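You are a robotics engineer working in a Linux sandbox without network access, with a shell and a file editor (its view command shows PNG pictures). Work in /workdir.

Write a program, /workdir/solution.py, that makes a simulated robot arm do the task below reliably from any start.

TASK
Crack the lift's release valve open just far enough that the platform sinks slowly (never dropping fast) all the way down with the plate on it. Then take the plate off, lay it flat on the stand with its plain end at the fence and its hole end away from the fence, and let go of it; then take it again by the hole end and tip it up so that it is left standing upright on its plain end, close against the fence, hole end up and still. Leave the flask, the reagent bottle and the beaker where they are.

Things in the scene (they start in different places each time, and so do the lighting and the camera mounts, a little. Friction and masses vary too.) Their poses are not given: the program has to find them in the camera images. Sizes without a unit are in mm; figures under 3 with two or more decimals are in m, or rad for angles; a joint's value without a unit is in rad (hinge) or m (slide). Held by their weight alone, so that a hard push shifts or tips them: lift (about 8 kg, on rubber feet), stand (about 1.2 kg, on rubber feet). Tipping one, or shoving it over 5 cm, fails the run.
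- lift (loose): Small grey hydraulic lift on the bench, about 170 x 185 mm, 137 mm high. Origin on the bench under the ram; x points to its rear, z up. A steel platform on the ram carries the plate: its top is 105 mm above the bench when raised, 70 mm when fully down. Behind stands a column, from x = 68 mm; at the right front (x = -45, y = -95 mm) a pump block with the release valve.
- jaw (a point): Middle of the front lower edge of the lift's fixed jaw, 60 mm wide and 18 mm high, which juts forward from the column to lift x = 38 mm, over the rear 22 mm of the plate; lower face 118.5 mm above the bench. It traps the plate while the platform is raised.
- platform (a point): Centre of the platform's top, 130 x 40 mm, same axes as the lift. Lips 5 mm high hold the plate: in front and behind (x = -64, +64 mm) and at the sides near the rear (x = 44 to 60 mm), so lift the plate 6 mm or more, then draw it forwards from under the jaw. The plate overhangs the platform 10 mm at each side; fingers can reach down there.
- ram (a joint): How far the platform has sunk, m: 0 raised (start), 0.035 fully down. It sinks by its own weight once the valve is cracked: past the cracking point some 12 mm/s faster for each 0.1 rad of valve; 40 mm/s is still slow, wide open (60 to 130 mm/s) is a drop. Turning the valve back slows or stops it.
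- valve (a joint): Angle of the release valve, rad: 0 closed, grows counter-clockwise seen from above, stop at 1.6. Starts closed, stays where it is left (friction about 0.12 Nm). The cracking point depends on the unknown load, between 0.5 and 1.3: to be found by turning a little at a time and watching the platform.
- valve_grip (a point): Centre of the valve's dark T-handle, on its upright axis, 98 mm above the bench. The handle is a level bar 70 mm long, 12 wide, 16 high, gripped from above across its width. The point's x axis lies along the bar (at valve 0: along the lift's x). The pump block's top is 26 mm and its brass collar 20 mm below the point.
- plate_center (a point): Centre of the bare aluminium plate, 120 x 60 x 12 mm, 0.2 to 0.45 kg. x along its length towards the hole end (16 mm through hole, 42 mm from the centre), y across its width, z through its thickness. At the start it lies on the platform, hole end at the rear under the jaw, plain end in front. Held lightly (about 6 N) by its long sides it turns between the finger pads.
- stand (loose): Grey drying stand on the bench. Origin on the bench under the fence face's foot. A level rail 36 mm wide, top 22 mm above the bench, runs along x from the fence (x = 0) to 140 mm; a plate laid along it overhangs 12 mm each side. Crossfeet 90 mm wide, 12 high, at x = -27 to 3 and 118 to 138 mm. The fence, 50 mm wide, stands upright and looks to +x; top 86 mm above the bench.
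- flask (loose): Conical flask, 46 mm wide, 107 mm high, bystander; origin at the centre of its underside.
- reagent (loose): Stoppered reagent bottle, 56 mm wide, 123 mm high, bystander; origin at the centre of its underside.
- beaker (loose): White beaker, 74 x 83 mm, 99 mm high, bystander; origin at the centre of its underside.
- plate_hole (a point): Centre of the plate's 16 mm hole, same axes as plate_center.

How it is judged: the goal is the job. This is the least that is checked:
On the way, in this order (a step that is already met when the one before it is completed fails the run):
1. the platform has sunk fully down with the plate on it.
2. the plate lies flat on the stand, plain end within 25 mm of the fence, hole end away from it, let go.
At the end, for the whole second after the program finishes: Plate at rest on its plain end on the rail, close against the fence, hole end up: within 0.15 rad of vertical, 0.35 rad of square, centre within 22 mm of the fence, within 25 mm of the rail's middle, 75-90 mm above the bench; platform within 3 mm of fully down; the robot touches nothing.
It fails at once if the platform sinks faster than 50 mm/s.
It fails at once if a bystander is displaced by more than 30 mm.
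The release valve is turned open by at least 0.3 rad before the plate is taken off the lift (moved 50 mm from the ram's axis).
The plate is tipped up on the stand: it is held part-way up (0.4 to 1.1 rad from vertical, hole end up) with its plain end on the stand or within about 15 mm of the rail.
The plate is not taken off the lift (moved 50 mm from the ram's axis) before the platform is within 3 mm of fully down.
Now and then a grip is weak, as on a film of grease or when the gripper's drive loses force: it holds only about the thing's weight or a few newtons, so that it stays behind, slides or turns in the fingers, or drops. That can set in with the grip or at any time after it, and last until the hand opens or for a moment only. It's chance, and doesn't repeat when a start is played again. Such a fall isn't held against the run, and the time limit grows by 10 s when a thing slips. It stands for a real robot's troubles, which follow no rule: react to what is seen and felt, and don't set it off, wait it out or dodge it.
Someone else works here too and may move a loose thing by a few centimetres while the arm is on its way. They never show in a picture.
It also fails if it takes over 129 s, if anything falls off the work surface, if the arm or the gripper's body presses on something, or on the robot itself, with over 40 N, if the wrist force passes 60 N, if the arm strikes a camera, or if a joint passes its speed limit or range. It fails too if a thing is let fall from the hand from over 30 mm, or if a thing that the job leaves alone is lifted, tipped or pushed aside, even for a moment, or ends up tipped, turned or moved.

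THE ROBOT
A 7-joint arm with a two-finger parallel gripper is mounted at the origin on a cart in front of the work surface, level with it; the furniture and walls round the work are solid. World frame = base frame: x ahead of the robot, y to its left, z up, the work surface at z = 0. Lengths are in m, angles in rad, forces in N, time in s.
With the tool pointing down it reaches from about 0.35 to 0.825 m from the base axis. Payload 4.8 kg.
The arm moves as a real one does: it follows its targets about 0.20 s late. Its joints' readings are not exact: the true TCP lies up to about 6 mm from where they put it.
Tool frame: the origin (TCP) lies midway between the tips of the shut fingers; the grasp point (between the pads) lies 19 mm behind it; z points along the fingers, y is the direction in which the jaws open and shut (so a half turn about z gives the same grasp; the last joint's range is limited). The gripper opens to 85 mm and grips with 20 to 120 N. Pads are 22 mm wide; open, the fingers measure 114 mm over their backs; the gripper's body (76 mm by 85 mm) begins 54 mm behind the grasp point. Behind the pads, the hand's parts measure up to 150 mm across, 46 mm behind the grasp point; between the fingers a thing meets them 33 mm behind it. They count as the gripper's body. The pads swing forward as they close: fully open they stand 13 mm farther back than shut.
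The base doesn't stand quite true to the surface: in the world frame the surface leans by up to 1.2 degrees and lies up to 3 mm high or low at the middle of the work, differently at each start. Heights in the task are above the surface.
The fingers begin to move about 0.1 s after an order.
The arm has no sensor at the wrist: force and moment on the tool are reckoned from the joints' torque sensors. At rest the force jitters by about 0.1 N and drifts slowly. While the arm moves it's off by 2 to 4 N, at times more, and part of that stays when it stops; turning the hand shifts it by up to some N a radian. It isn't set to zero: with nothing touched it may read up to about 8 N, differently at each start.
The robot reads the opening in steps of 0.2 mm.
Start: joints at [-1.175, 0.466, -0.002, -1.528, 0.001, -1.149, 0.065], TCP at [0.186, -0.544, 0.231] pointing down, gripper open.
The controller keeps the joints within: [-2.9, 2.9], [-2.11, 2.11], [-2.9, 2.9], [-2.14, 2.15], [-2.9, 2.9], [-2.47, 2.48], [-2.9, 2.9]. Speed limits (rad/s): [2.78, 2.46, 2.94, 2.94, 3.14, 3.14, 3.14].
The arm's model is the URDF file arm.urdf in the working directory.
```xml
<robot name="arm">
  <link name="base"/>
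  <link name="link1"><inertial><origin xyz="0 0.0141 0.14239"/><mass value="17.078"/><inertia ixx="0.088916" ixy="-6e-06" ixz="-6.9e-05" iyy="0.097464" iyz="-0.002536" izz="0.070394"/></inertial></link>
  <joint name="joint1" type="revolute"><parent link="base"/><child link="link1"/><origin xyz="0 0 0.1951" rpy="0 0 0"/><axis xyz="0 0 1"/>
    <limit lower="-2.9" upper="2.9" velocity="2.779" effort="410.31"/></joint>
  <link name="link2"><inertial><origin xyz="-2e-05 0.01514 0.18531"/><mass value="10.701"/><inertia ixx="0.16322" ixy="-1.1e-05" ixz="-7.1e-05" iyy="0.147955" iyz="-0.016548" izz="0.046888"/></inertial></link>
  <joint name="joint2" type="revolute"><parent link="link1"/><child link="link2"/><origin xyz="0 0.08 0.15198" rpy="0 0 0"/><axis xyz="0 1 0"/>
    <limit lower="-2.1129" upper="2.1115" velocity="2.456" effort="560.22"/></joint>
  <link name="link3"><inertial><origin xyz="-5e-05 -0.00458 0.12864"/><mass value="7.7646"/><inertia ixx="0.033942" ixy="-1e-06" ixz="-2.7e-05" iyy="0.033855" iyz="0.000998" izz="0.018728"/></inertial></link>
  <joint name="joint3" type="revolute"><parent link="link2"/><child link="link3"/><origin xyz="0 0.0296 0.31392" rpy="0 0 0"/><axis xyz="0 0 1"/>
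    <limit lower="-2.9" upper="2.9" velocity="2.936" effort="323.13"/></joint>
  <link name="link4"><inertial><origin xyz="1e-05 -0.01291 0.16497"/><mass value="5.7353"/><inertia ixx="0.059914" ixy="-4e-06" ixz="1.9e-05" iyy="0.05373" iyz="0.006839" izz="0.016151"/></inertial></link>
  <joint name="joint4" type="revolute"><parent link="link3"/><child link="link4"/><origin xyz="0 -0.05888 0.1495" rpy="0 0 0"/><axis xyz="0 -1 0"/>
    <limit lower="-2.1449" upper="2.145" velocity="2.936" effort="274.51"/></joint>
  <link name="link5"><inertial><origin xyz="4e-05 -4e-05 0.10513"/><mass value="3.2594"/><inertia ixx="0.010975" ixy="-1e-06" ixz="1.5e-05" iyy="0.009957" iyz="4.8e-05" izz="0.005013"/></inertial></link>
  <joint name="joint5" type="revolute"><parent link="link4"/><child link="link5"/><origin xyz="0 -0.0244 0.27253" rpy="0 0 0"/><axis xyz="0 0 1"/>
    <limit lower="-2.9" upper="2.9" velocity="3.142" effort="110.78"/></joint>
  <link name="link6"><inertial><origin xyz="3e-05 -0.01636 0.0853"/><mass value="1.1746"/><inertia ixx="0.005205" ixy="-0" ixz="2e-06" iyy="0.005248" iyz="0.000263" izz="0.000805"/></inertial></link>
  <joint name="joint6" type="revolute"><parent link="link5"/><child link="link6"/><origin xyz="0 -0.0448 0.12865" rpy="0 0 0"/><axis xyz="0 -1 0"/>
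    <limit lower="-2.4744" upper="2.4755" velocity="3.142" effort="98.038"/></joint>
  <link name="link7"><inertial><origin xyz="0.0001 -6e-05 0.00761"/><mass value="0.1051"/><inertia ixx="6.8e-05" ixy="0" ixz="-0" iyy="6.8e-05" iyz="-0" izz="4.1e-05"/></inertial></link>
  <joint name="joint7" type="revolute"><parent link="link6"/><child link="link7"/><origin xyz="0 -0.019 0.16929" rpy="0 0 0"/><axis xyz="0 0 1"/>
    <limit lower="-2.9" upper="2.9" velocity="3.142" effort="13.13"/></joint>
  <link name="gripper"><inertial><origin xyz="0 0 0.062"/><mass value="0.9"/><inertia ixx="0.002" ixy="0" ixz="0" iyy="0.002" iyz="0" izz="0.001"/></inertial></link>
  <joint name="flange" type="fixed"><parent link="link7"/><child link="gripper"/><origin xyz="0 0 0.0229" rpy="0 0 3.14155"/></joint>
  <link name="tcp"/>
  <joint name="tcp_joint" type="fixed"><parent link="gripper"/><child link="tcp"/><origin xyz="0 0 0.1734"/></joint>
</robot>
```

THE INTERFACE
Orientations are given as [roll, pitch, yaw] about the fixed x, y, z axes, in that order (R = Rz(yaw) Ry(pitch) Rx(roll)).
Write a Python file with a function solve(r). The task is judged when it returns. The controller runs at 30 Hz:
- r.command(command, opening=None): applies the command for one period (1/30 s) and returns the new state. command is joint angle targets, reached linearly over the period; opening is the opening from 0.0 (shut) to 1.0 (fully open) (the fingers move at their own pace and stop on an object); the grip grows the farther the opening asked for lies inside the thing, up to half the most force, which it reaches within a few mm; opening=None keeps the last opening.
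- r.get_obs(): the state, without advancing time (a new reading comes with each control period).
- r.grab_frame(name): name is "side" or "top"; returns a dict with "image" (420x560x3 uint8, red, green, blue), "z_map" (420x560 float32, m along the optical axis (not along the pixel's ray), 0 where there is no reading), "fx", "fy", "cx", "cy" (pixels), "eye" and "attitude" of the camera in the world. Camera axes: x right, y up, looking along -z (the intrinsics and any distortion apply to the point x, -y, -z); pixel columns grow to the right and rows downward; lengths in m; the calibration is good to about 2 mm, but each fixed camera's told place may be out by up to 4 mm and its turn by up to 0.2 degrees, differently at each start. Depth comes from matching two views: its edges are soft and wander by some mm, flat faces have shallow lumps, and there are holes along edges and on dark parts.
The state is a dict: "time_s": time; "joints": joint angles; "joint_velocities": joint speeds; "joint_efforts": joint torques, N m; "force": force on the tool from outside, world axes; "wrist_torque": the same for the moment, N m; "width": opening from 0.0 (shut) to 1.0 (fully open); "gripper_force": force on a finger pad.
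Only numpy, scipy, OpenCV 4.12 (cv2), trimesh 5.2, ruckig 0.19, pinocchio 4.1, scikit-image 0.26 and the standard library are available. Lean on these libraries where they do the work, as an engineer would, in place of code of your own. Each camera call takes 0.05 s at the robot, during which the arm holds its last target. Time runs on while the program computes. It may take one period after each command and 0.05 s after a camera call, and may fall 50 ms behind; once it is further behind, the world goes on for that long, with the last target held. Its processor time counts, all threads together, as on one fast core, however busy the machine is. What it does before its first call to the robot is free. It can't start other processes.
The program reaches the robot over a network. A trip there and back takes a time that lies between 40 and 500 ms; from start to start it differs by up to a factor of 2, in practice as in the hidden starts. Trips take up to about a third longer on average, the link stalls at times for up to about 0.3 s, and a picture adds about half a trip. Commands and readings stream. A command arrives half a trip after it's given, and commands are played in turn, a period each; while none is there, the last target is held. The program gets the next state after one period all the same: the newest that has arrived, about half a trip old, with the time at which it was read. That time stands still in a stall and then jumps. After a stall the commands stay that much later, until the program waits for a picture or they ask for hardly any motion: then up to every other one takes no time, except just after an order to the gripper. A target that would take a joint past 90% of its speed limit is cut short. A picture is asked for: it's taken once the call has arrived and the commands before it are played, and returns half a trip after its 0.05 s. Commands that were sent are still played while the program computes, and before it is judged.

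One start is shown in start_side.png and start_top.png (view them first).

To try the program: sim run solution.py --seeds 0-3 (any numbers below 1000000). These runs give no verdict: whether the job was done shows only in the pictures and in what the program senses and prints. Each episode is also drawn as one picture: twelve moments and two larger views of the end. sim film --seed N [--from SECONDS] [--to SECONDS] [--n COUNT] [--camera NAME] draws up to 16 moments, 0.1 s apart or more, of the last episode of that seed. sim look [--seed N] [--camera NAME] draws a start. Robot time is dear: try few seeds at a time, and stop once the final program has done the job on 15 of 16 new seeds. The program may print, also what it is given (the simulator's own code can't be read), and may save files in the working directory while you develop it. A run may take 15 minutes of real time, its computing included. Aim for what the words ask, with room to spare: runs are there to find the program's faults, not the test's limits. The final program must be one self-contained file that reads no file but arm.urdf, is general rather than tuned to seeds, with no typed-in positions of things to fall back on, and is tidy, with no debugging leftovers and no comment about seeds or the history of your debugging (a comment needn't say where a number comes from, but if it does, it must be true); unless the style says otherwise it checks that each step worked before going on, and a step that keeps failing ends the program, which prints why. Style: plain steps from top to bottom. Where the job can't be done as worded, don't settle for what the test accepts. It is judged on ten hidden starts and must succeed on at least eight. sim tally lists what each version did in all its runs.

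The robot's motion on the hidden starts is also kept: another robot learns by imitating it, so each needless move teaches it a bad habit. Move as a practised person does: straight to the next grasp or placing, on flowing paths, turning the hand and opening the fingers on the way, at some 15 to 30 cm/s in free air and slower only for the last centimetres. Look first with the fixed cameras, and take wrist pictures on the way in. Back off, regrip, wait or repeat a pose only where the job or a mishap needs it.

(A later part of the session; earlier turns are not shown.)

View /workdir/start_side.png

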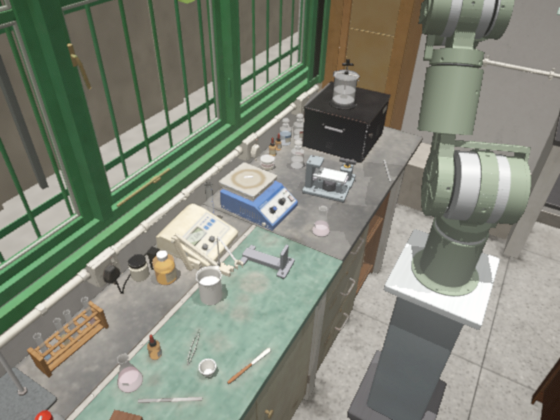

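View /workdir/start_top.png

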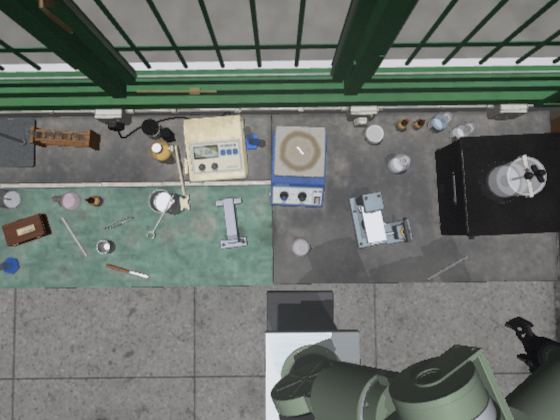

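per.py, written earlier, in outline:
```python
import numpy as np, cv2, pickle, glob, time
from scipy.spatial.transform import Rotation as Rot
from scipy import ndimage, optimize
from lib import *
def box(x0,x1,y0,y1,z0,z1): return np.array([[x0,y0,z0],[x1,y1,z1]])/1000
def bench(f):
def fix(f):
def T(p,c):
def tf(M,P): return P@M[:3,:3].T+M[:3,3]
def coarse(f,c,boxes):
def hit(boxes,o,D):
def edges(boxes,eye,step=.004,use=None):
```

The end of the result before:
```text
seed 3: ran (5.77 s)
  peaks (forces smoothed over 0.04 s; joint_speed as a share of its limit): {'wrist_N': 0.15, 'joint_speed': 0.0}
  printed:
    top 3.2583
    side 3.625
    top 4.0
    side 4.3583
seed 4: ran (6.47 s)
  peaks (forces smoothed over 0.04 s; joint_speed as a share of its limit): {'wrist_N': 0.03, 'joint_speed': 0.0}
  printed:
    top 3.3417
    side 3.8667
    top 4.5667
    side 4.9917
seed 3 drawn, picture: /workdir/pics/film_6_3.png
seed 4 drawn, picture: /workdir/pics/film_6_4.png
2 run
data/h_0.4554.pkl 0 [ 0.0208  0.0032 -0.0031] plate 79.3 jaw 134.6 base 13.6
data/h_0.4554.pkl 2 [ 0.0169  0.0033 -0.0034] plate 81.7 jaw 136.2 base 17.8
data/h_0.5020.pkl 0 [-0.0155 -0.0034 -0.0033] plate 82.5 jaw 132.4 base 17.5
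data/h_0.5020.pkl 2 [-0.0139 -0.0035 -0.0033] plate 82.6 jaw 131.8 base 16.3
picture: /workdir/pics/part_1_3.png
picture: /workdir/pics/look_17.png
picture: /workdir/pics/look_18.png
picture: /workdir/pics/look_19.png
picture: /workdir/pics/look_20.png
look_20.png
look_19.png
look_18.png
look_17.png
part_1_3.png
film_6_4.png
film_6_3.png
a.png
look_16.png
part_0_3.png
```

```bash
cd /workdir; python -c "
import cv2,numpy as np
print(cv2.imread('pics/part_1_3.png').shape)
L=[('start_side.png',285,135),('pics/look_17.png',285,135),('pics/look_18.png',235,205),('pics/look_19.png',270,135),('pics/look_20.png',235,205),('pics/look_1.png',240,200)]
im=[cv2.resize(cv2.imread(p)[y:y+100,x:x+100],None,fx=6,fy=6,interpolation=cv2.INTER_CUBIC) for p,x,y in L]
cv2.imwrite('pics/a.png',np.vstack([np.hstack(im[:3]),np.hstack(im[3:])]))"
```

View /workdir/pics/a.png

View /workdir/pics/film_6_3.png

```text
(900, 1200, 3)
```

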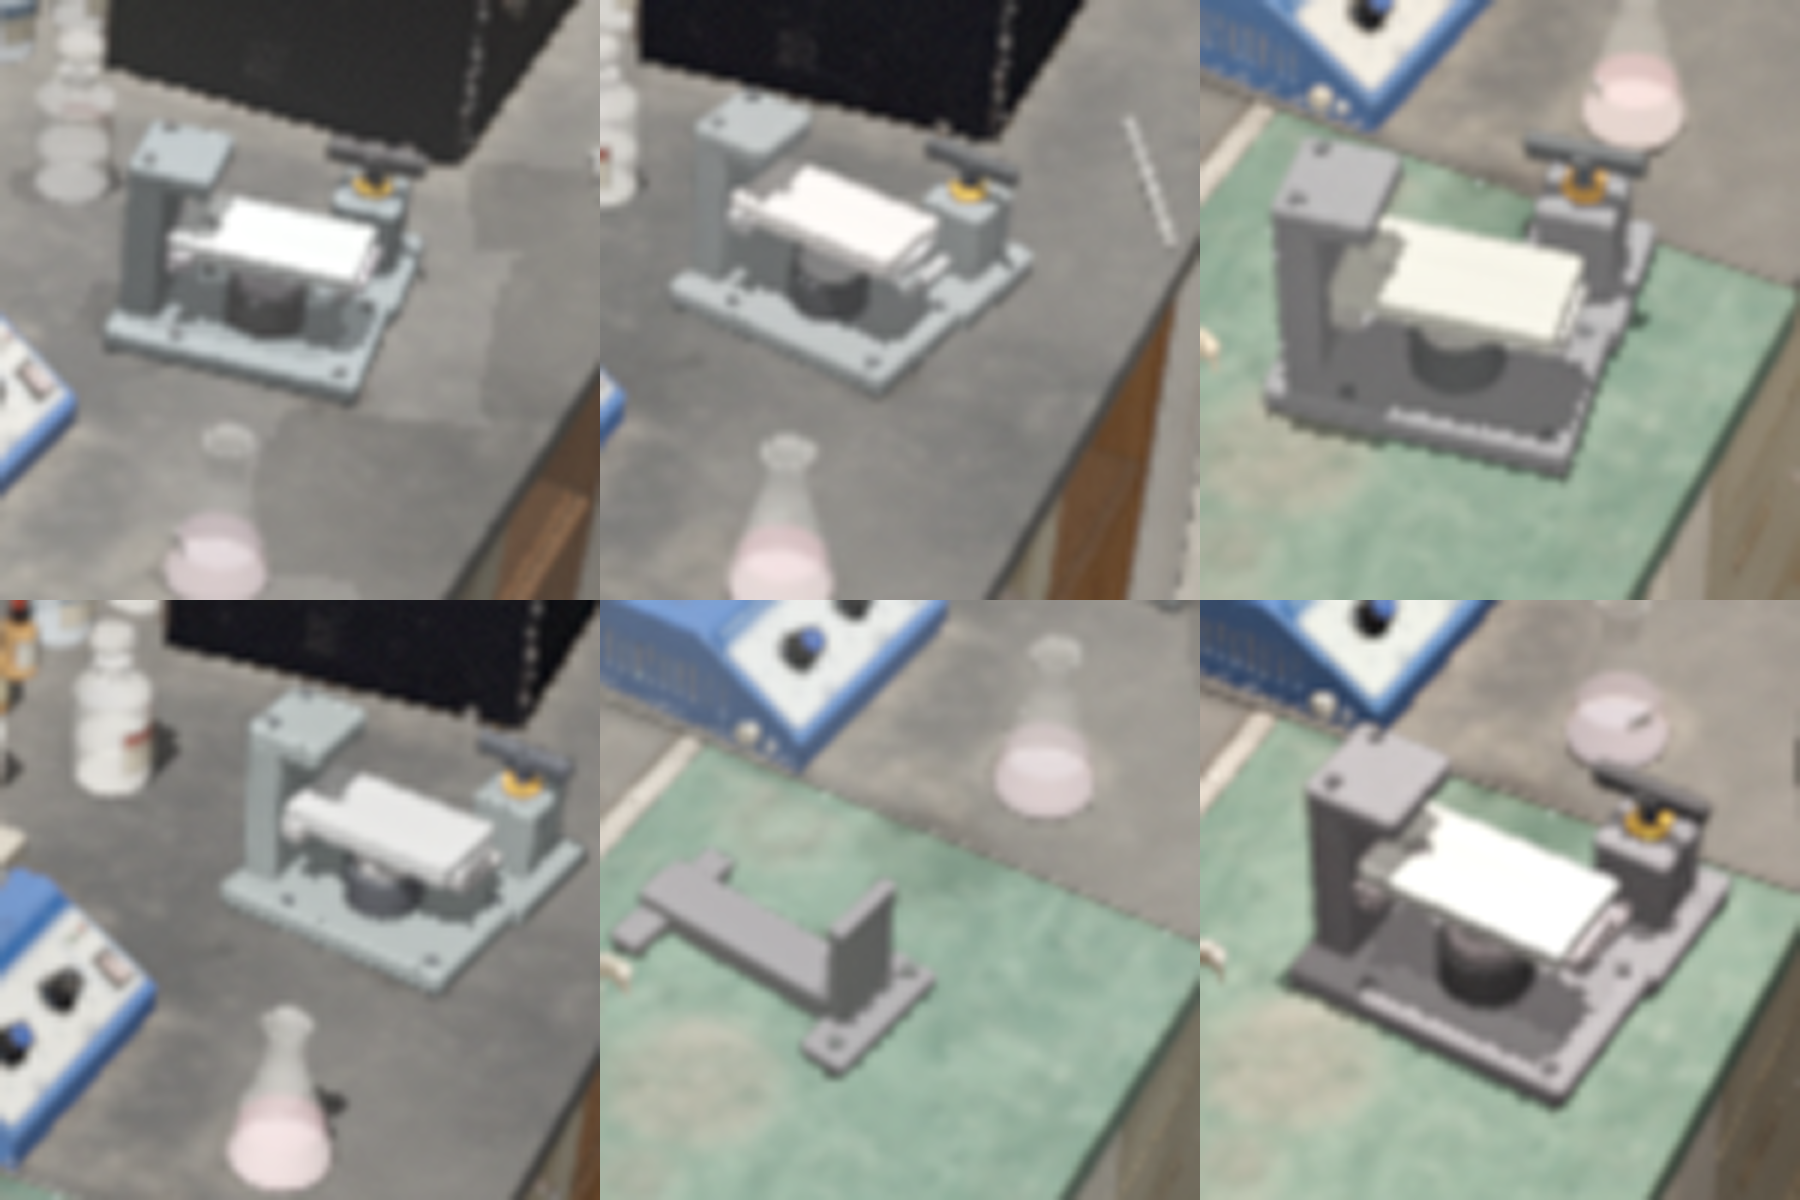

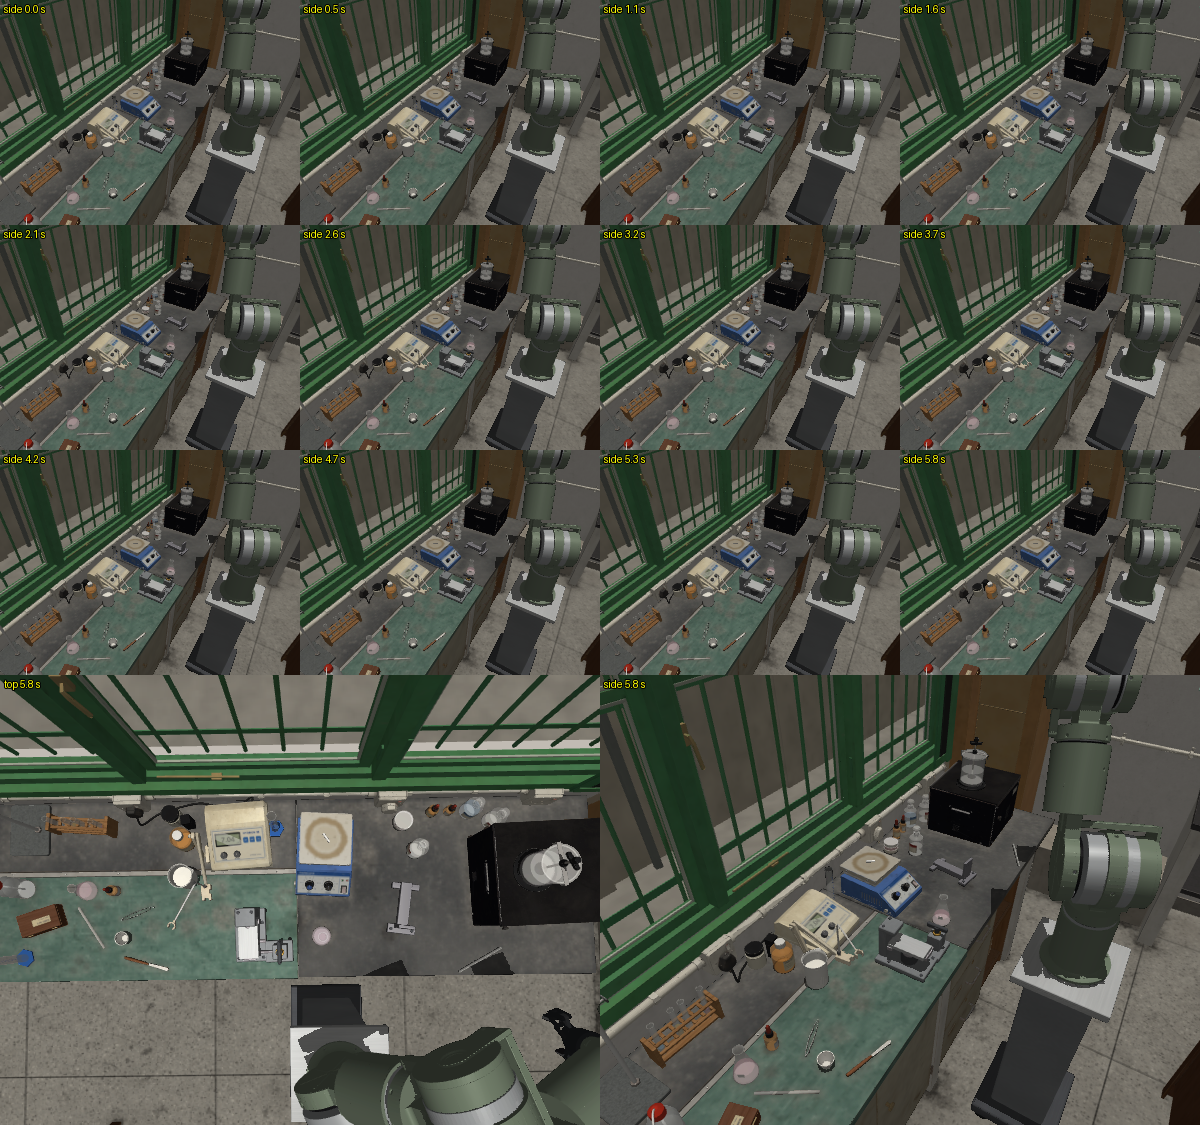

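```bash
cd /workdir; cat > fine.py <<'E'
from per import *
def grads(f,s=.6):
    I=np.sqrt(f['image'].astype('f4')+4)*16
    I=cv2.GaussianBlur(I,(0,0),s)
    return np.concatenate([cv2.Scharr(I,-1,1,0)/32,cv2.Scharr(I,-1,0,1)/32],-1)
def samp(G,uv):
    uv=uv.astype('f4').reshape(-1,uv.shape[-2],2)
    return np.concatenate([cv2.remap(np.ascontiguousarray(G[...,k:k+3]),uv,None,cv2.INTER_CUBIC) for k in(0,3)],-1)
class Fit:
    def __init__(s,f,c):
        s.f=f;s.c=c;G=grads(f);s.gx=np.ascontiguousarray(G[...,:3]);s.gy=np.ascontiguousarray(G[...,3:]);s.R=Rot.from_euler('xyz',f['attitude']).as_matrix()
    def proj(s,P):
        f=s.f;Q=(P-f['eye'])@s.R;return np.stack([f['cx']+f['fx']*Q[...,0]/-Q[...,2],f['cy']-f['fy']*Q[...,1]/-Q[...,2]],-1)
    def val(s,P,D):
        uv=s.proj(P);t=s.proj(P+D*.001)-uv;w=np.linalg.norm(t,axis=-1,keepdims=True);t/=w;uv=uv.astype('f4')[None]
        gx=cv2.remap(s.gx,uv,None,cv2.INTER_CUBIC)[0];gy=cv2.remap(s.gy,uv,None,cv2.INTER_CUBIC)[0]
        g=np.sqrt(((gx*t[:,1:]-gy*t[:,:1])**2).mean(1));return np.log1p(g/6),w[:,0]
    def score(s,p,E):
        M=T(p,s.c);v,w=s.val(tf(M,E[0]),E[1]@M[:3,:3].T);return (v*w).sum()/w.sum()
    def E(s,p,B,step=.004): return edges(B,tf(np.linalg.inv(T(p,s.c)),s.f['eye']),step)
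    def fit(s,p,B,span=4):
        E=s.E(p,B);c=[p+np.array([a*.003,b*.003,y]) for a in range(-span,span+1) for b in range(-span,span+1) for y in(-.03,0,.03)]
        p=c[np.argmax([s.score(x,E) for x in c])];S=np.array([.002,.002,.02])
        r=optimize.minimize(lambda d:-s.score(p+d*S,E),np.zeros(3),method='Nelder-Mead',options=dict(initial_simplex=np.vstack([np.zeros(3),np.eye(3)]),xatol=.02,fatol=1e-4))
        return p+r.x*S,-r.fun
d0=dict(bx0=-70,bx1=96,by=55,bz0=4,bz1=16,ex0=-75,ex1=-15,ey=-130,cx1=96,cy=30,px=22,py=22,ft=10,sz0=3,jz=137,jx=38,pz=82,plx0=-60,plx1=60,ply=30,rw=18,fw=25,fh=86,cw=45,c0=-27,r1=140)
def LB(d): return [box(d['bx0'],d['bx1'],-d['by'],d['by'],d['bz0'],d['bz1']),box(d['ex0'],d['ex1'],d['ey'],-d['by'],d['bz0'],d['bz1']),box(68,d['cx1'],-d['cy'],d['cy'],d['bz1'],118.5),box(d['jx'],d['cx1'],-30,30,118.5,d['jz']),
  box(-45-d['px'],-45+d['px'],-95-d['py'],-95+d['py'],d['bz1'],72),box(-80,-10,-101,-89,90,106),box(d['plx0'],d['plx1'],-d['ply'],d['ply'],70,d['pz'])]
def SB(d): return [box(0,d['r1'],-d['rw'],d['rw'],d['sz0'],22),box(d['c0'],3,-d['cw'],d['cw'],d['sz0'],12),box(118,138,-d['cw'],d['cw'],d['sz0'],12),box(-d['ft'],0,-d['fw'],d['fw'],12,d['fh'])]
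if __name__=='__main__':
    d=dict(d0);S=[]
    for p in sorted(glob.glob('data/[gh]*')):
        o,fr=pickle.load(open(p,'rb'));ft,c=fix(fr[-2][1]);fs,_=fix(fr[-1][1])
        for k,B in enumerate((LB,SB)):
            ps,e=coarse(ft,c,B(d))
            for f in (ft,fs):
                F=Fit(f,c);q,sc=F.fit(ps,B(d));S.append([F,q,B]);print(p,k,((q-ps)*1000).round(1),round(sc,3))
    for it in range(2):
        for key in d:
            vs=d[key]+np.arange(-5,5.1,1);sc=[]
            for v in vs:
                e=dict(d);e[key]=v;t=0
                for F,q,B in S:
                    if np.array_equal(B(e),B({**e,key:v+1})): continue
                    E=F.E(q,B(e),.003);t+=F.score(q,E)
                sc.append(t)
            print(key,d0[key],vs[np.argmax(sc)],(np.array(sc)-max(sc)).round(2))
            if key in('bx0','bx1','by','bz0','bz1','ex0','ex1','ey','cx1','cy','px','py','ft','sz0'): d[key]=vs[np.argmax(sc)]
        for s in S: s[1]=s[0].fit(s[1],s[2](d),0)[0]
    print(d)
    im=[draw(F.f,T(q,F.c),B(d),36,7) for F,q,B in S[:16]]
    cv2.imwrite('pics/a.png',np.vstack([np.hstack(im[i:i+4]) for i in range(0,16,4)]))
E
python fine.py
```

View /workdir/pics/a.png

```text
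data/g0_951.pkl 0 [-6.9  6.4 -3.7] 1.065
data/g0_951.pkl 0 [-4.9 20.4 -2.1] 0.941
data/g0_951.pkl 1 [-7.  -1.2 66.3] 1.15
data/g0_951.pkl 1 [-8.9 10.6 57.1] 0.778
data/g1_952.pkl 0 [-2.2 -2.3 -7.9] 1.086
data/g1_952.pkl 0 [-0.7 -2.  -6.9] 1.059
data/g1_952.pkl 1 [ -1.    2.2 -20.4] 1.383
data/g1_952.pkl 1 [ -0.1   6.8 -44.8] 1.001
data/g2_949.pkl 0 [-7.7 -2.9 43.6] 0.938
data/g2_949.pkl 0 [ -6.2 -10.2  15.6] 0.941
data/g2_949.pkl 1 [ -2.4   3.5 -79.7] 1.263
data/g2_949.pkl 1 [  0.   -0.1 -79.1] 0.936
data/g3_953.pkl 0 [-6.5  8.3 -2.9] 1.056
data/g3_953.pkl 0 [-12.8  13.6   9.6] 0.918
data/g3_953.pkl 1 [ 0.3 -0.3 56.1] 0.997
data/g3_953.pkl 1 [-7.4  6.5 57.1] 0.817
data/h_0.4554.pkl 0 [-2.3 -2.3 -8.4] 1.087
data/h_0.4554.pkl 0 [-0.8 -1.8 -6. ] 1.058
data/h_0.4554.pkl 1 [ -1.1  -1.7 -18.7] 1.384
data/h_0.4554.pkl 1 [ -0.3   2.9 -46.9] 1.001
data/h_0.5020.pkl 0 [ -5.3   7.6 -10.7] 1.137
data/h_0.5020.pkl 0 [1.6 7.6 1.8] 1.026
data/h_0.5020.pkl 1 [-0.7  1.5 -8.7] 0.984
data/h_0.5020.pkl 1 [  1.8   0.3 -12.8] 0.928
bx0 -70 -71.0 [-0.25 -0.16 -0.1  -0.03  0.   -0.02 -0.08 -0.18 -0.31 -0.38 -0.39]
bx1 96 95.0 [-0.05 -0.03 -0.03 -0.01  0.   -0.   -0.01 -0.01 -0.03 -0.04 -0.06]
by 55 50.0 [ 0.   -0.05 -0.11 -0.16 -0.28 -0.42 -0.62 -0.84 -1.06 -1.21 -1.27]
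bz0 4 9.0 [-0.47 -0.42 -0.38 -0.35 -0.35 -0.36 -0.33 -0.25 -0.14 -0.06  0.  ]
bz1 16 12.0 [-0.01  0.   -0.01 -0.02 -0.07 -0.12 -0.2  -0.29 -0.39 -0.5  -0.6 ]
ex0 -75 -75.0 [-0.33 -0.2  -0.1  -0.04 -0.01  0.   -0.04 -0.1  -0.18 -0.24 -0.31]
ex1 -15 -10.0 [-0.15 -0.15 -0.13 -0.11 -0.1  -0.08 -0.1  -0.1  -0.08 -0.02  0.  ]
ey -130 -131.0 [-0.1  -0.05 -0.03 -0.02  0.   -0.02 -0.05 -0.08 -0.13 -0.18 -0.23]
cx1 96 95.0 [-0.18 -0.11 -0.05 -0.    0.   -0.02 -0.07 -0.13 -0.21 -0.28 -0.36]
cy 30 30.0 [-0.03 -0.03 -0.03 -0.02 -0.03  0.   -0.06 -0.11 -0.17 -0.18 -0.22]
px 22 22.0 [-0.12 -0.08 -0.05 -0.03 -0.01  0.   -0.01 -0.04 -0.08 -0.11 -0.12]
py 22 24.0 [-0.05 -0.06 -0.05 -0.03 -0.01 -0.01 -0.02  0.   -0.01 -0.04 -0.07]
ft 10 9.0 [-0.28 -0.27 -0.15 -0.05  0.   -0.02 -0.08 -0.13 -0.16 -0.23 -0.34]
sz0 3 8.0 [-0.49 -0.38 -0.29 -0.17 -0.1  -0.06 -0.01 -0.03 -0.04 -0.01  0.  ]
jz 137 133.0 [-0.02  0.   -0.   -0.01 -0.02 -0.05 -0.08 -0.12 -0.18 -0.19 -0.24]
jx 38 39.0 [-0.32 -0.26 -0.19 -0.11 -0.04 -0.01  0.   -0.03 -0.08 -0.14 -0.19]
pz 82 81.0 [-0.1  -0.06 -0.03 -0.01  0.   -0.01 -0.03 -0.08 -0.14 -0.22 -0.31]
plx0 -60 -57.0 [-0.17 -0.14 -0.11 -0.1  -0.07 -0.04 -0.03 -0.01  0.   -0.02 -0.05]
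plx1 60 63.0 [-0.1  -0.08 -0.06 -0.05 -0.05 -0.02 -0.01 -0.01  0.   -0.01 -0.02]
ply 30 30.0 [-0.9  -0.61 -0.36 -0.16 -0.03  0.   -0.07 -0.28 -0.52 -0.62 -0.66]
rw 18 17.0 [-1.27 -0.83 -0.44 -0.15  0.   -0.02 -0.26 -0.73 -1.39 -1.81 -2.08]
fw 25 23.0 [-0.04 -0.02 -0.    0.   -0.01 -0.01 -0.02 -0.06 -0.1  -0.16 -0.22]
fh 86 83.0 [-0.01 -0.    0.   -0.01 -0.02 -0.04 -0.07 -0.11 -0.16 -0.21 -0.26]
cw 45 43.0 [-0.39 -0.25 -0.1   0.   -0.02 -0.13 -0.31 -0.55 -0.84 -1.08 -1.18]
c0 -27 -26.0 [-0.94 -0.75 -0.57 -0.37 -0.19 -0.08  0.   -0.04 -0.2  -0.42 -0.66]
r1 140 138.0 [-0.04 -0.02 -0.    0.   -0.02 -0.07 -0.12 -0.18 -0.26 -0.33 -0.38]
bx0 -70 -71.0 [-0.48 -0.34 -0.19 -0.08 -0.02  0.   -0.04 -0.12 -0.22 -0.34 -0.47]
bx1 96 98.0 [-0.07 -0.06 -0.05 -0.04 -0.03 -0.01 -0.   -0.    0.   -0.01 -0.02]
by 55 49.0 [-0.52 -0.29 -0.13 -0.01  0.   -0.15 -0.36 -0.65 -1.02 -1.35 -1.52]
bz0 4 11.0 [-0.42 -0.3  -0.2  -0.12 -0.06 -0.03 -0.    0.   -0.09 -0.27 -0.31]
bz1 16 12.0 [-0.36 -0.31 -0.29 -0.26 -0.11  0.   -0.01 -0.04 -0.1  -0.2  -0.29]
ex0 -75 -76.0 [-0.29 -0.15 -0.06 -0.01  0.   -0.03 -0.09 -0.18 -0.27 -0.31 -0.34]
ex1 -15 -11.0 [-0.13 -0.11 -0.06 -0.03  0.   -0.01 -0.02 -0.05 -0.11 -0.15 -0.16]
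ey -130 -131.0 [-0.15 -0.09 -0.04 -0.02 -0.01  0.   -0.01 -0.04 -0.08 -0.13 -0.17]
cx1 96 94.0 [-0.21 -0.15 -0.09 -0.03  0.   -0.01 -0.03 -0.08 -0.15 -0.22 -0.3 ]
cy 30 30.0 [-0.02 -0.02 -0.01 -0.01 -0.03  0.   -0.05 -0.1  -0.15 -0.19 -0.25]
px 22 22.0 [-0.14 -0.09 -0.05 -0.02 -0.01  0.   -0.02 -0.05 -0.1  -0.14 -0.14]
py 22 24.0 [-0.07 -0.04 -0.02 -0.02 -0.02  0.   -0.01 -0.05 -0.09 -0.14 -0.21]
ft 10 9.0 [-0.28 -0.31 -0.25 -0.13 -0.04  0.   -0.04 -0.09 -0.12 -0.16 -0.24]
sz0 3 10.0 [-0.51 -0.44 -0.35 -0.24 -0.1  -0.03 -0.    0.   -0.03 -0.37 -0.07]
jz 137 135.0 [-0.06 -0.04 -0.01  0.   -0.01 -0.05 -0.08 -0.11 -0.16 -0.19 -0.22]
jx 38 38.0 [-0.31 -0.24 -0.18 -0.09 -0.04  0.   -0.   -0.04 -0.09 -0.15 -0.19]
pz 82 81.0 [-0.12 -0.07 -0.03 -0.01  0.   -0.01 -0.05 -0.09 -0.14 -0.2  -0.31]
plx0 -60 -58.0 [-0.17 -0.14 -0.11 -0.09 -0.05 -0.02 -0.01  0.   -0.   -0.04 -0.07]
plx1 60 63.0 [-0.08 -0.07 -0.05 -0.04 -0.03 -0.01 -0.01 -0.01  0.   -0.01 -0.03]
ply 30 30.0 [-1.   -0.71 -0.43 -0.21 -0.06  0.   -0.06 -0.25 -0.51 -0.71 -0.81]
rw 18 17.0 [-1.06 -0.59 -0.3  -0.13  0.   -0.05 -0.29 -0.79 -1.45 -1.89 -2.18]
fw 25 23.0 [-0.05 -0.03 -0.    0.   -0.01 -0.   -0.02 -0.06 -0.1  -0.16 -0.21]
fh 86 83.0 [-0.01 -0.    0.   -0.01 -0.02 -0.05 -0.08 -0.12 -0.17 -0.22 -0.28]
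cw 45 43.0 [-0.5  -0.34 -0.13  0.   -0.   -0.09 -0.27 -0.54 -0.85 -1.09 -1.23]
c0 -27 -26.0 [-1.17 -1.01 -0.76 -0.44 -0.19 -0.04  0.   -0.07 -0.26 -0.54 -0.82]
r1 140 138.0 [-0.05 -0.03 -0.01  0.   -0.03 -0.07 -0.12 -0.18 -0.26 -0.33 -0.38]
{'bx0': np.float64(-71.0), 'bx1': np.float64(98.0), 'by': np.float64(49.0), 'bz0': np.float64(11.0), 'bz1': np.float64(12.0), 'ex0': np.float64(-76.0), 'ex1': np.float64(-11.0), 'ey': np.float64(-131.0), 'cx1': np.float64(94.0), 'cy': np.float64(30.0), 'px': np.float64(22.0), 'py': np.float64(24.0), 'ft': np.float64(9.0), 'sz0': np.float64(10.0), 'jz': 137, 'jx': 38, 'pz': 82, 'plx0': -60, 'plx1': 60, 'ply': 30, 'rw': 18, 'fw': 25, 'fh': 86, 'cw': 45, 'c0': -27, 'r1': 140}
```

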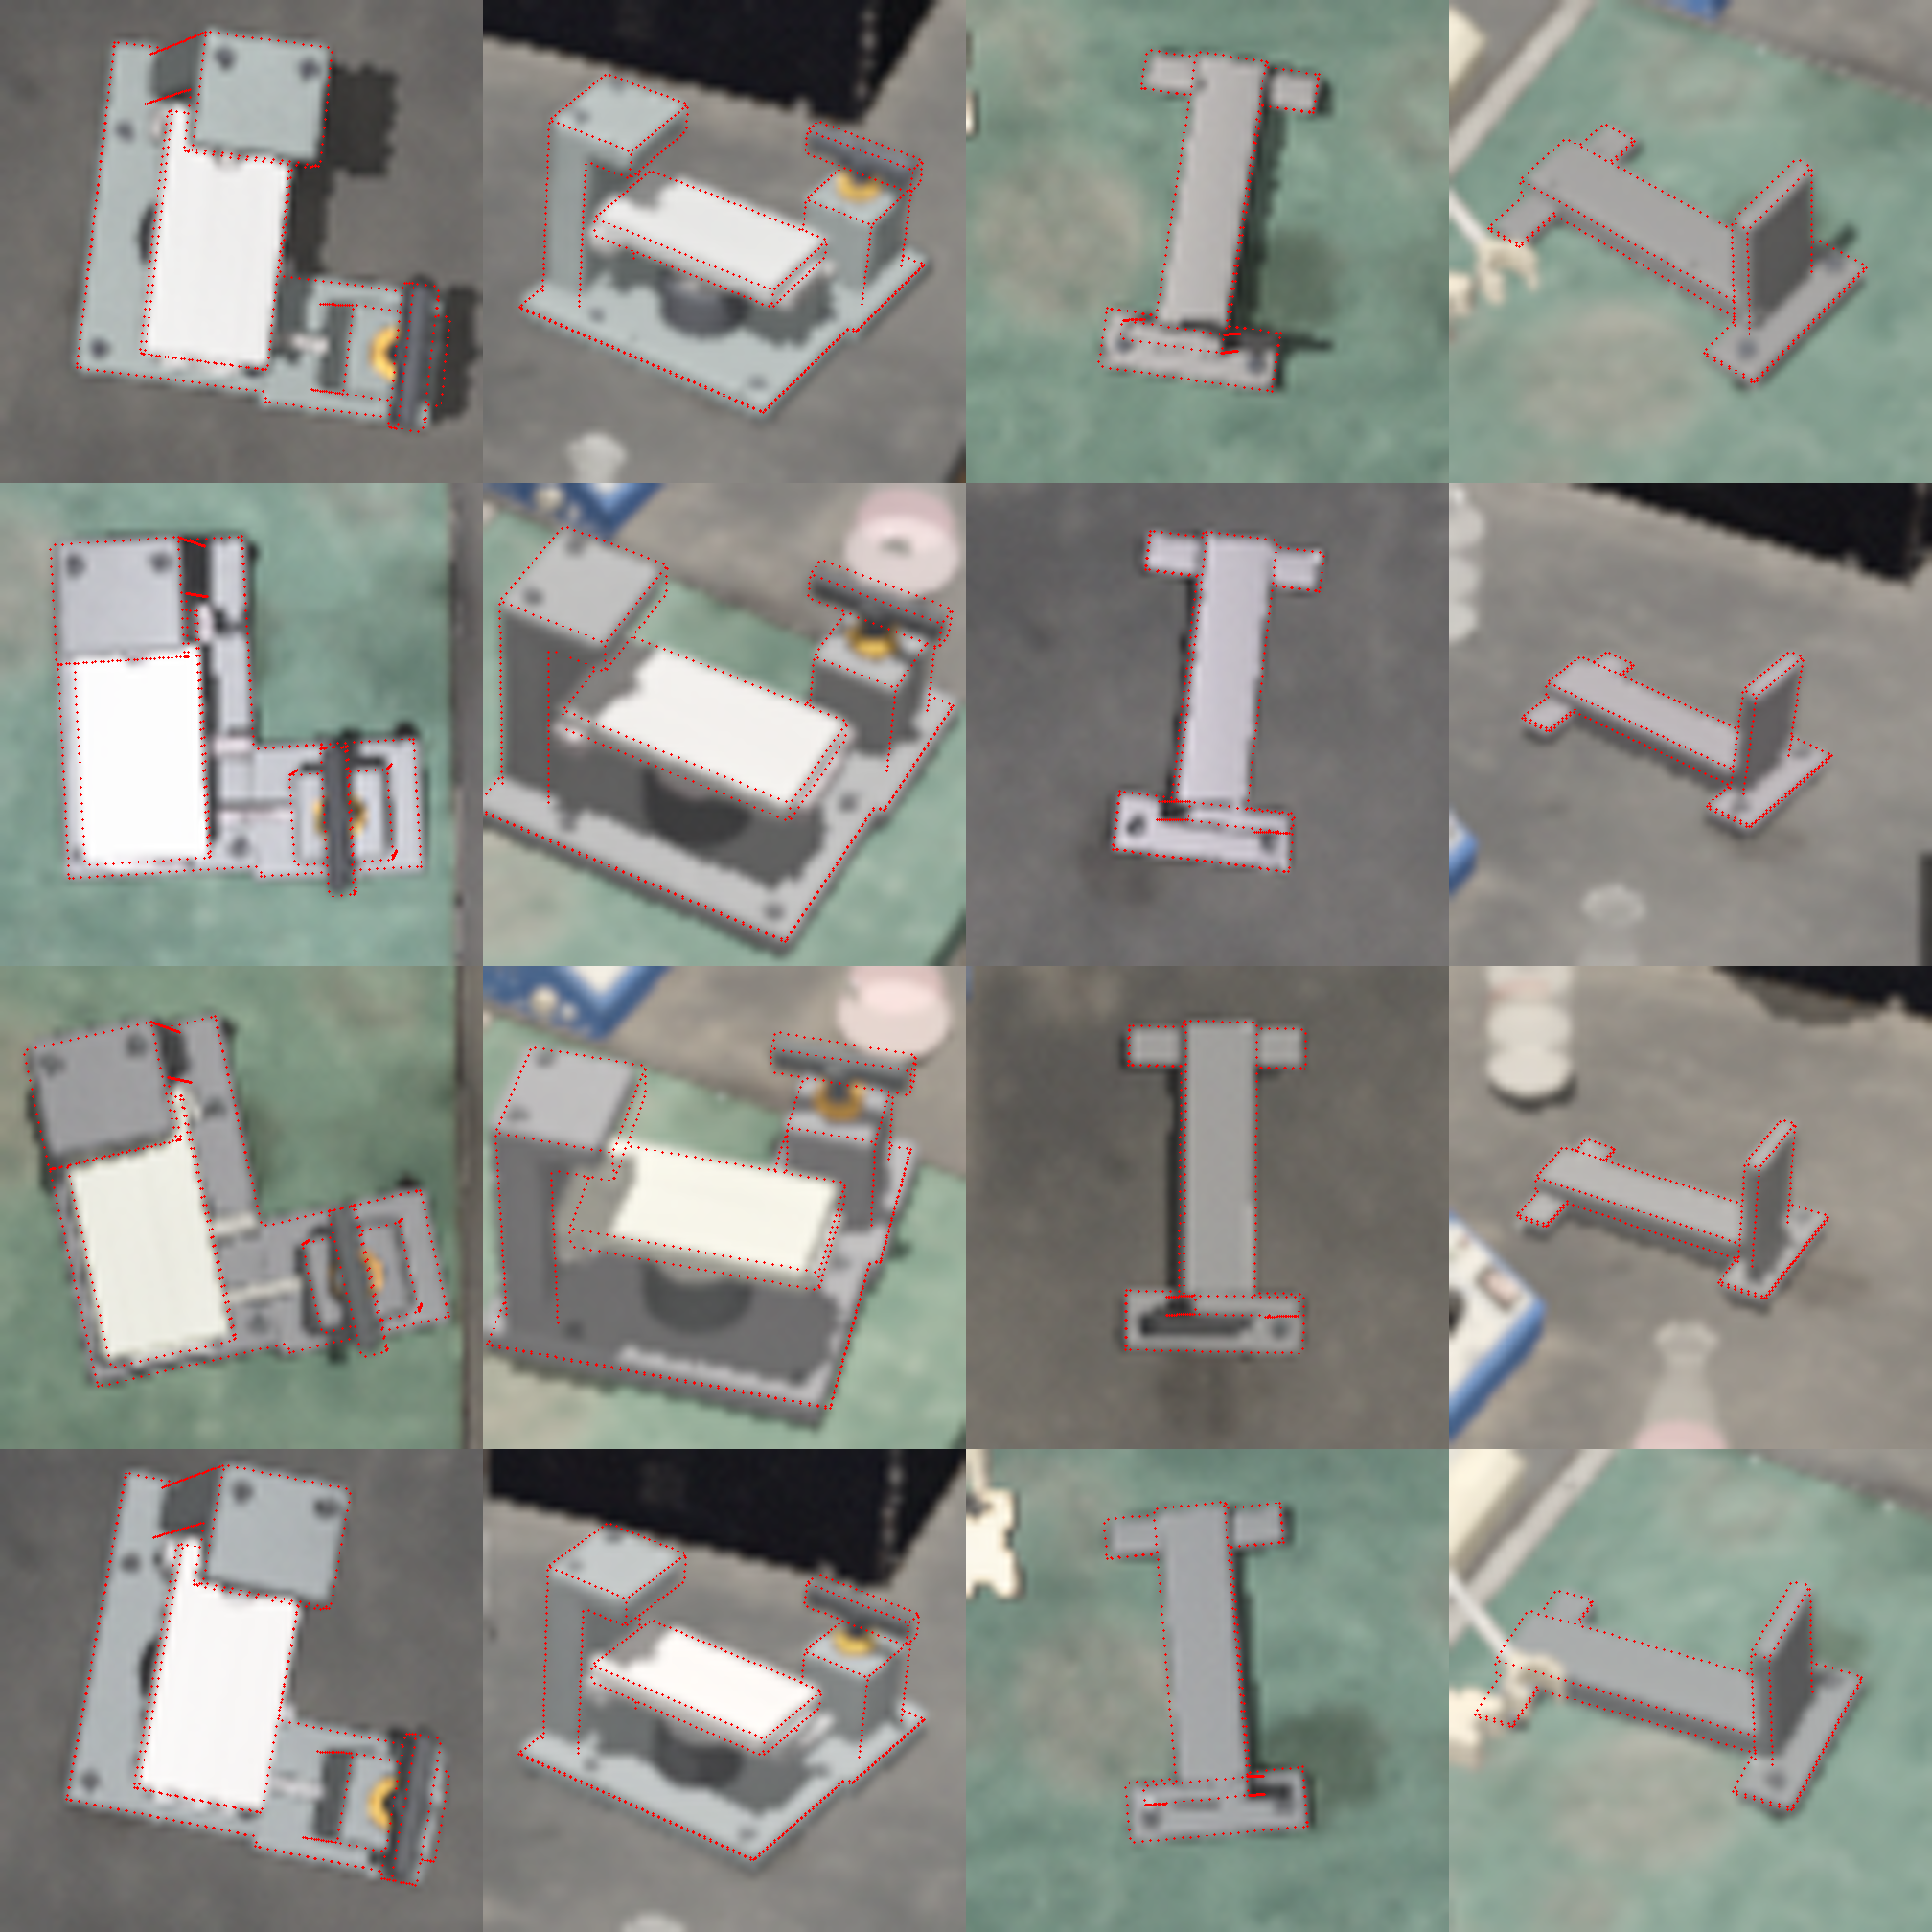

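```bash
cd /workdir; cat > exp1.py <<'E'
import sys; sys.path.insert(0,'/workdir')
import numpy as np, pickle, pinocchio as pin
from fine import *
model=pin.buildModelFromUrdf('arm.urdf');data=model.createData();TCP=model.getFrameId('tcp')
def fk(q):
    pin.framesForwardKinematics(model,data,q);return data.oMf[TCP].homogeneous.copy()
def ik(M,q):
    q=q.copy()
    for i in range(50):
        A=fk(q);e=np.r_[M[:3,3]-A[:3,3],pin.log3(M[:3,:3]@A[:3,:3].T)]
        J=np.vstack([pin.computeFrameJacobian(model,data,q,TCP,pin.LOCAL_WORLD_ALIGNED),np.eye(7)[2]]);e=np.r_[e,-q[2]]
        d=np.linalg.solve(J.T@J+1e-6*np.eye(7),J.T@e);q+=d*min(1,.3/max(abs(d).max(),1e-9))
        if abs(e).max()<1e-6:break
    return q
def H(M,p,yaw=0):
    A=np.eye(4);A[:3,:3]=Rot.from_euler('xyz',[np.pi,0,yaw+np.pi]).as_matrix();A[:3,3]=np.array(p)/1000;return M@A
d=dict(d0,bx0=-70,bx1=96,by=50,bz0=2,bz1=12,ex0=-76,ex1=-12,cx1=95,ft=10,sz0=2)
def solve(r):
    log=[];fr=[];st={'q':r.get_obs()['joints'].copy(),'w':1.}
    def cmd(q,w):
        o=r.command(q,w);st['q']=q;st['w']=w;log.append((q.copy(),w,o));return o
    def go(M,t,w=None):
        q0=st['q'];w0=st['w'];w=w0 if w is None else w/85;q1=ik(M,q0);n=int(t*30)
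        for i in range(1,n+1):
            s=i/n;s=s**3*(10-15*s+6*s*s);cmd(q0+(q1-q0)*s,w0+(w-w0)*s)
    def wait(n):
        for i in range(n): o=cmd(st['q'],st['w'])
        return o
    def pic():
        wait(12);a=r.grab_frame('top');b=r.grab_frame('side');fr.append((a,b,r.get_obs()))
    a=r.grab_frame('top');b=r.grab_frame('side');fr.append((a,b,r.get_obs()))
    ft,c=fix(a);F=Fit(ft,c)
    L=T(F.fit(coarse(ft,c,LB(d))[0],LB(d))[0],c);S=T(F.fit(coarse(ft,c,SB(d))[0],SB(d))[0],c)
    print(fk(st['q']).round(2))
    go(H(L,[-45,-95,230]),3,40);go(H(L,[-45,-95,135]),1);pic()
    go(H(L,[-45,-95,88]),1);o=wait(25);f0=o['force'];k0=len(log)
    go(H(L,[-45,-95+3,88]),.5,34)
    while st['w']*85>9:
        o=cmd(st['q'],st['w']-4/85/30)
        if np.linalg.norm(o['force']-f0)>15:break
    wait(30)
    for q,w,o in log[k0+30::4]: print(round(o['time_s'],2),round(w*85,2),round(o['width']*85,2),round(o['gripper_force'],1),(L[:3,:3].T@(o['force']-f0)).round(1),((fk(o['joints'])-fk(q))[:3,3]*1000).round(2))
    go(H(L,[-45,-95,88]),.7,40);go(H(L,[-45,-95,180]),1);go(H(L,[-12,0,180]),1,80);go(H(L,[-12,0,110]),1);pic()
    go(H(L,[-12,0,220]),1);go(H(S,[60,0,220]),2.5,60);go(H(S,[60,0,60]),1.2);pic();go(H(S,[115,0,60]),.8,80);pic();go(H(S,[8,0,130]),1.2,60);pic()
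    pickle.dump((fr,log,L,S,c),open(f'data/e1_{a["eye"][0]:.4f}.pkl','wb'))
E
sim run exp1.py --seeds 2-3
```

```text
seed 2: ran (32.43 s, 0.69 s of it while the program computed)
  peaks (forces smoothed over 0.04 s; joint_speed as a share of its limit): {'wrist_N': 18.1, 'joint_speed': 0.52}; upsets: ['stand was moved 19 mm at 24.7 s']
  printed:
    [[ 0.32 -0.95 -0.    0.19]
     [-0.95 -0.32  0.   -0.54]
     [-0.   -0.   -1.    0.23]
     [ 0.    0.    0.    1.  ]]
    9.57 31.87 33.61 0.0 [-0.5 -1.8  0.1] [-0.05  0.76 -1.06]
    9.72 31.33 33.11 0.0 [-0.4 -1.7  0.1] [-0.05  0.76 -1.06]
    9.88 30.8 32.44 0.0 [-0.5 -1.6  0.1] [-0.05  0.76 -1.06]
    10.03 30.27 31.94 0.0 [-0.6 -1.4  0.3] [ 0.11  0.66 -0.71]
    10.15 29.73 31.44 0.0 [-0.2 -1.7 -0.9] [ 0.36  0.51 -0.13]
    10.23 29.2 31.1 0.0 [ 0.  -1.7 -0.9] [0.45 0.46 0.07]
    10.4 28.67 30.43 0.0 [-0.1 -1.5 -0.9] [0.41 0.38 0.13]
    10.56 28.13 29.93 0.0 [-0.2 -1.7 -1.3] [0.09 0.03 0.19]
    10.62 27.6 29.6 0.0 [-0.1 -1.7 -1.3] [0.08 0.02 0.19]
    10.82 27.07 28.76 0.0 [-0.1 -1.7 -1.4] [0.09 0.03 0.19]
    10.95 26.53 28.26 0.0 [-0.1 -1.8 -1.3] [0.09 0.02 0.19]
    11.02 26.0 28.09 0.0 [-0.1 -1.8 -1.3] [0.09 0.02 0.19]
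    11.22 25.47 27.26 0.0 [ 0.  -1.8 -1.3] [0.09 0.03 0.19]
    11.36 24.93 26.75 0.0 [-0.1 -1.9 -1.3] [0.09 0.02 0.19]
    11.48 24.4 26.09 0.0 [-0.  -1.8 -1.3] [0.1  0.02 0.19]
    11.62 23.87 25.58 0.0 [-0.1 -1.7 -1.4] [0.09 0.03 0.19]
    11.68 23.33 25.42 0.0 [-0.1 -1.9 -1.4] [0.09 0.03 0.19]
    11.87 22.8 24.58 0.0 [ 0.1 -1.8 -1.3] [0.09 0.03 0.19]
    12.01 22.27 24.08 0.0 [ 0.  -1.9 -1.2] [0.09 0.02 0.19]
    12.13 21.73 23.58 0.0 [ 0.  -1.8 -1.4] [0.09 0.02 0.19]
    12.25 21.2 23.08 0.0 [ 0.1 -1.8 -1.3] [0.09 0.03 0.19]
    12.43 20.67 22.41 0.0 [ 0.1 -1.8 -1.4] [0.08 0.03 0.19]
    12.53 20.13 21.9 0.0 [ 0.1 -1.9 -1.3] [0.09 0.02 0.19]
    12.68 19.6 21.4 0.0 [ 0.  -1.9 -1.3] [0.09 0.02 0.19]
    12.82 19.07 20.73 0.0 [ 0.  -1.9 -1.2] [0.09 0.02 0.19]
    12.88 18.53 20.57 0.0 [ 0.  -2.  -1.3] [0.09 0.02 0.19]
    13.09 18.0 19.73 1.7 [-0.1 -5.4 -0.9] [ 0.09 -0.02  0.2 ]
    13.17 17.47 19.4 2.9 [-0.3 -7.9 -0.3] [ 0.08 -0.05  0.21]
    13.32 16.93 18.9 3.1 [ 2.2 -8.  -1. ] [-0.08 -0.29  0.26]
    13.48 16.4 18.23 4.3 [  0.1 -10.6  -0.6] [-0.03 -0.52  0.27]
    13.59 15.87 17.89 5.2 [  0.8 -12.5  -0.9] [-0.08 -0.62  0.3 ]
    13.72 15.33 17.39 5.0 [  3.  -11.3  -2.1] [-0.18 -0.89  0.34]
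    13.89 14.8 16.72 7.2 [  0.4 -15.7  -1.5] [-0.07 -1.03  0.34]
    14.03 14.8 16.22 7.4 [  2.6 -16.1  -2.9] [-0.21 -1.24  0.38]
    14.14 14.8 15.72 9.0 [  3.2 -19.1  -2.8] [-0.24 -1.33  0.41]
    14.28 14.8 15.05 8.3 [  2.1 -17.5  -4.3] [-0.23 -1.68  0.44]
    14.42 14.8 15.05 9.0 [  2.1 -18.5  -4.1] [-0.24 -1.69  0.44]
    14.55 14.8 15.05 9.0 [  2.  -18.5  -4.1] [-0.25 -1.69  0.44]
    14.69 14.8 15.05 9.0 [  2.1 -18.4  -4.1] [-0.24 -1.7   0.44]
    14.82 14.8 15.05 9.0 [  2.  -18.5  -4.1] [-0.23 -1.7   0.45]
seed 3: stopped at 8.07 s: the force at the wrist passed 60 N (8.07 s, 0.82 s of it while the program computed)
  peaks (forces smoothed over 0.04 s; joint_speed as a share of its limit): {'wrist_N': 62.01, 'joint_speed': 0.69}; upsets: ['stand was moved 25 mm at 3.1 s']
  printed:
    [[ 0.32 -0.95 -0.    0.19]
     [-0.95 -0.32  0.   -0.54]
     [-0.   -0.   -1.    0.23]
     [ 0.    0.    0.    1.  ]]
seed 2 drawn, picture: /workdir/pics/film_8_2.png
seed 3 drawn, picture: /workdir/pics/film_8_3.png
2 run
```

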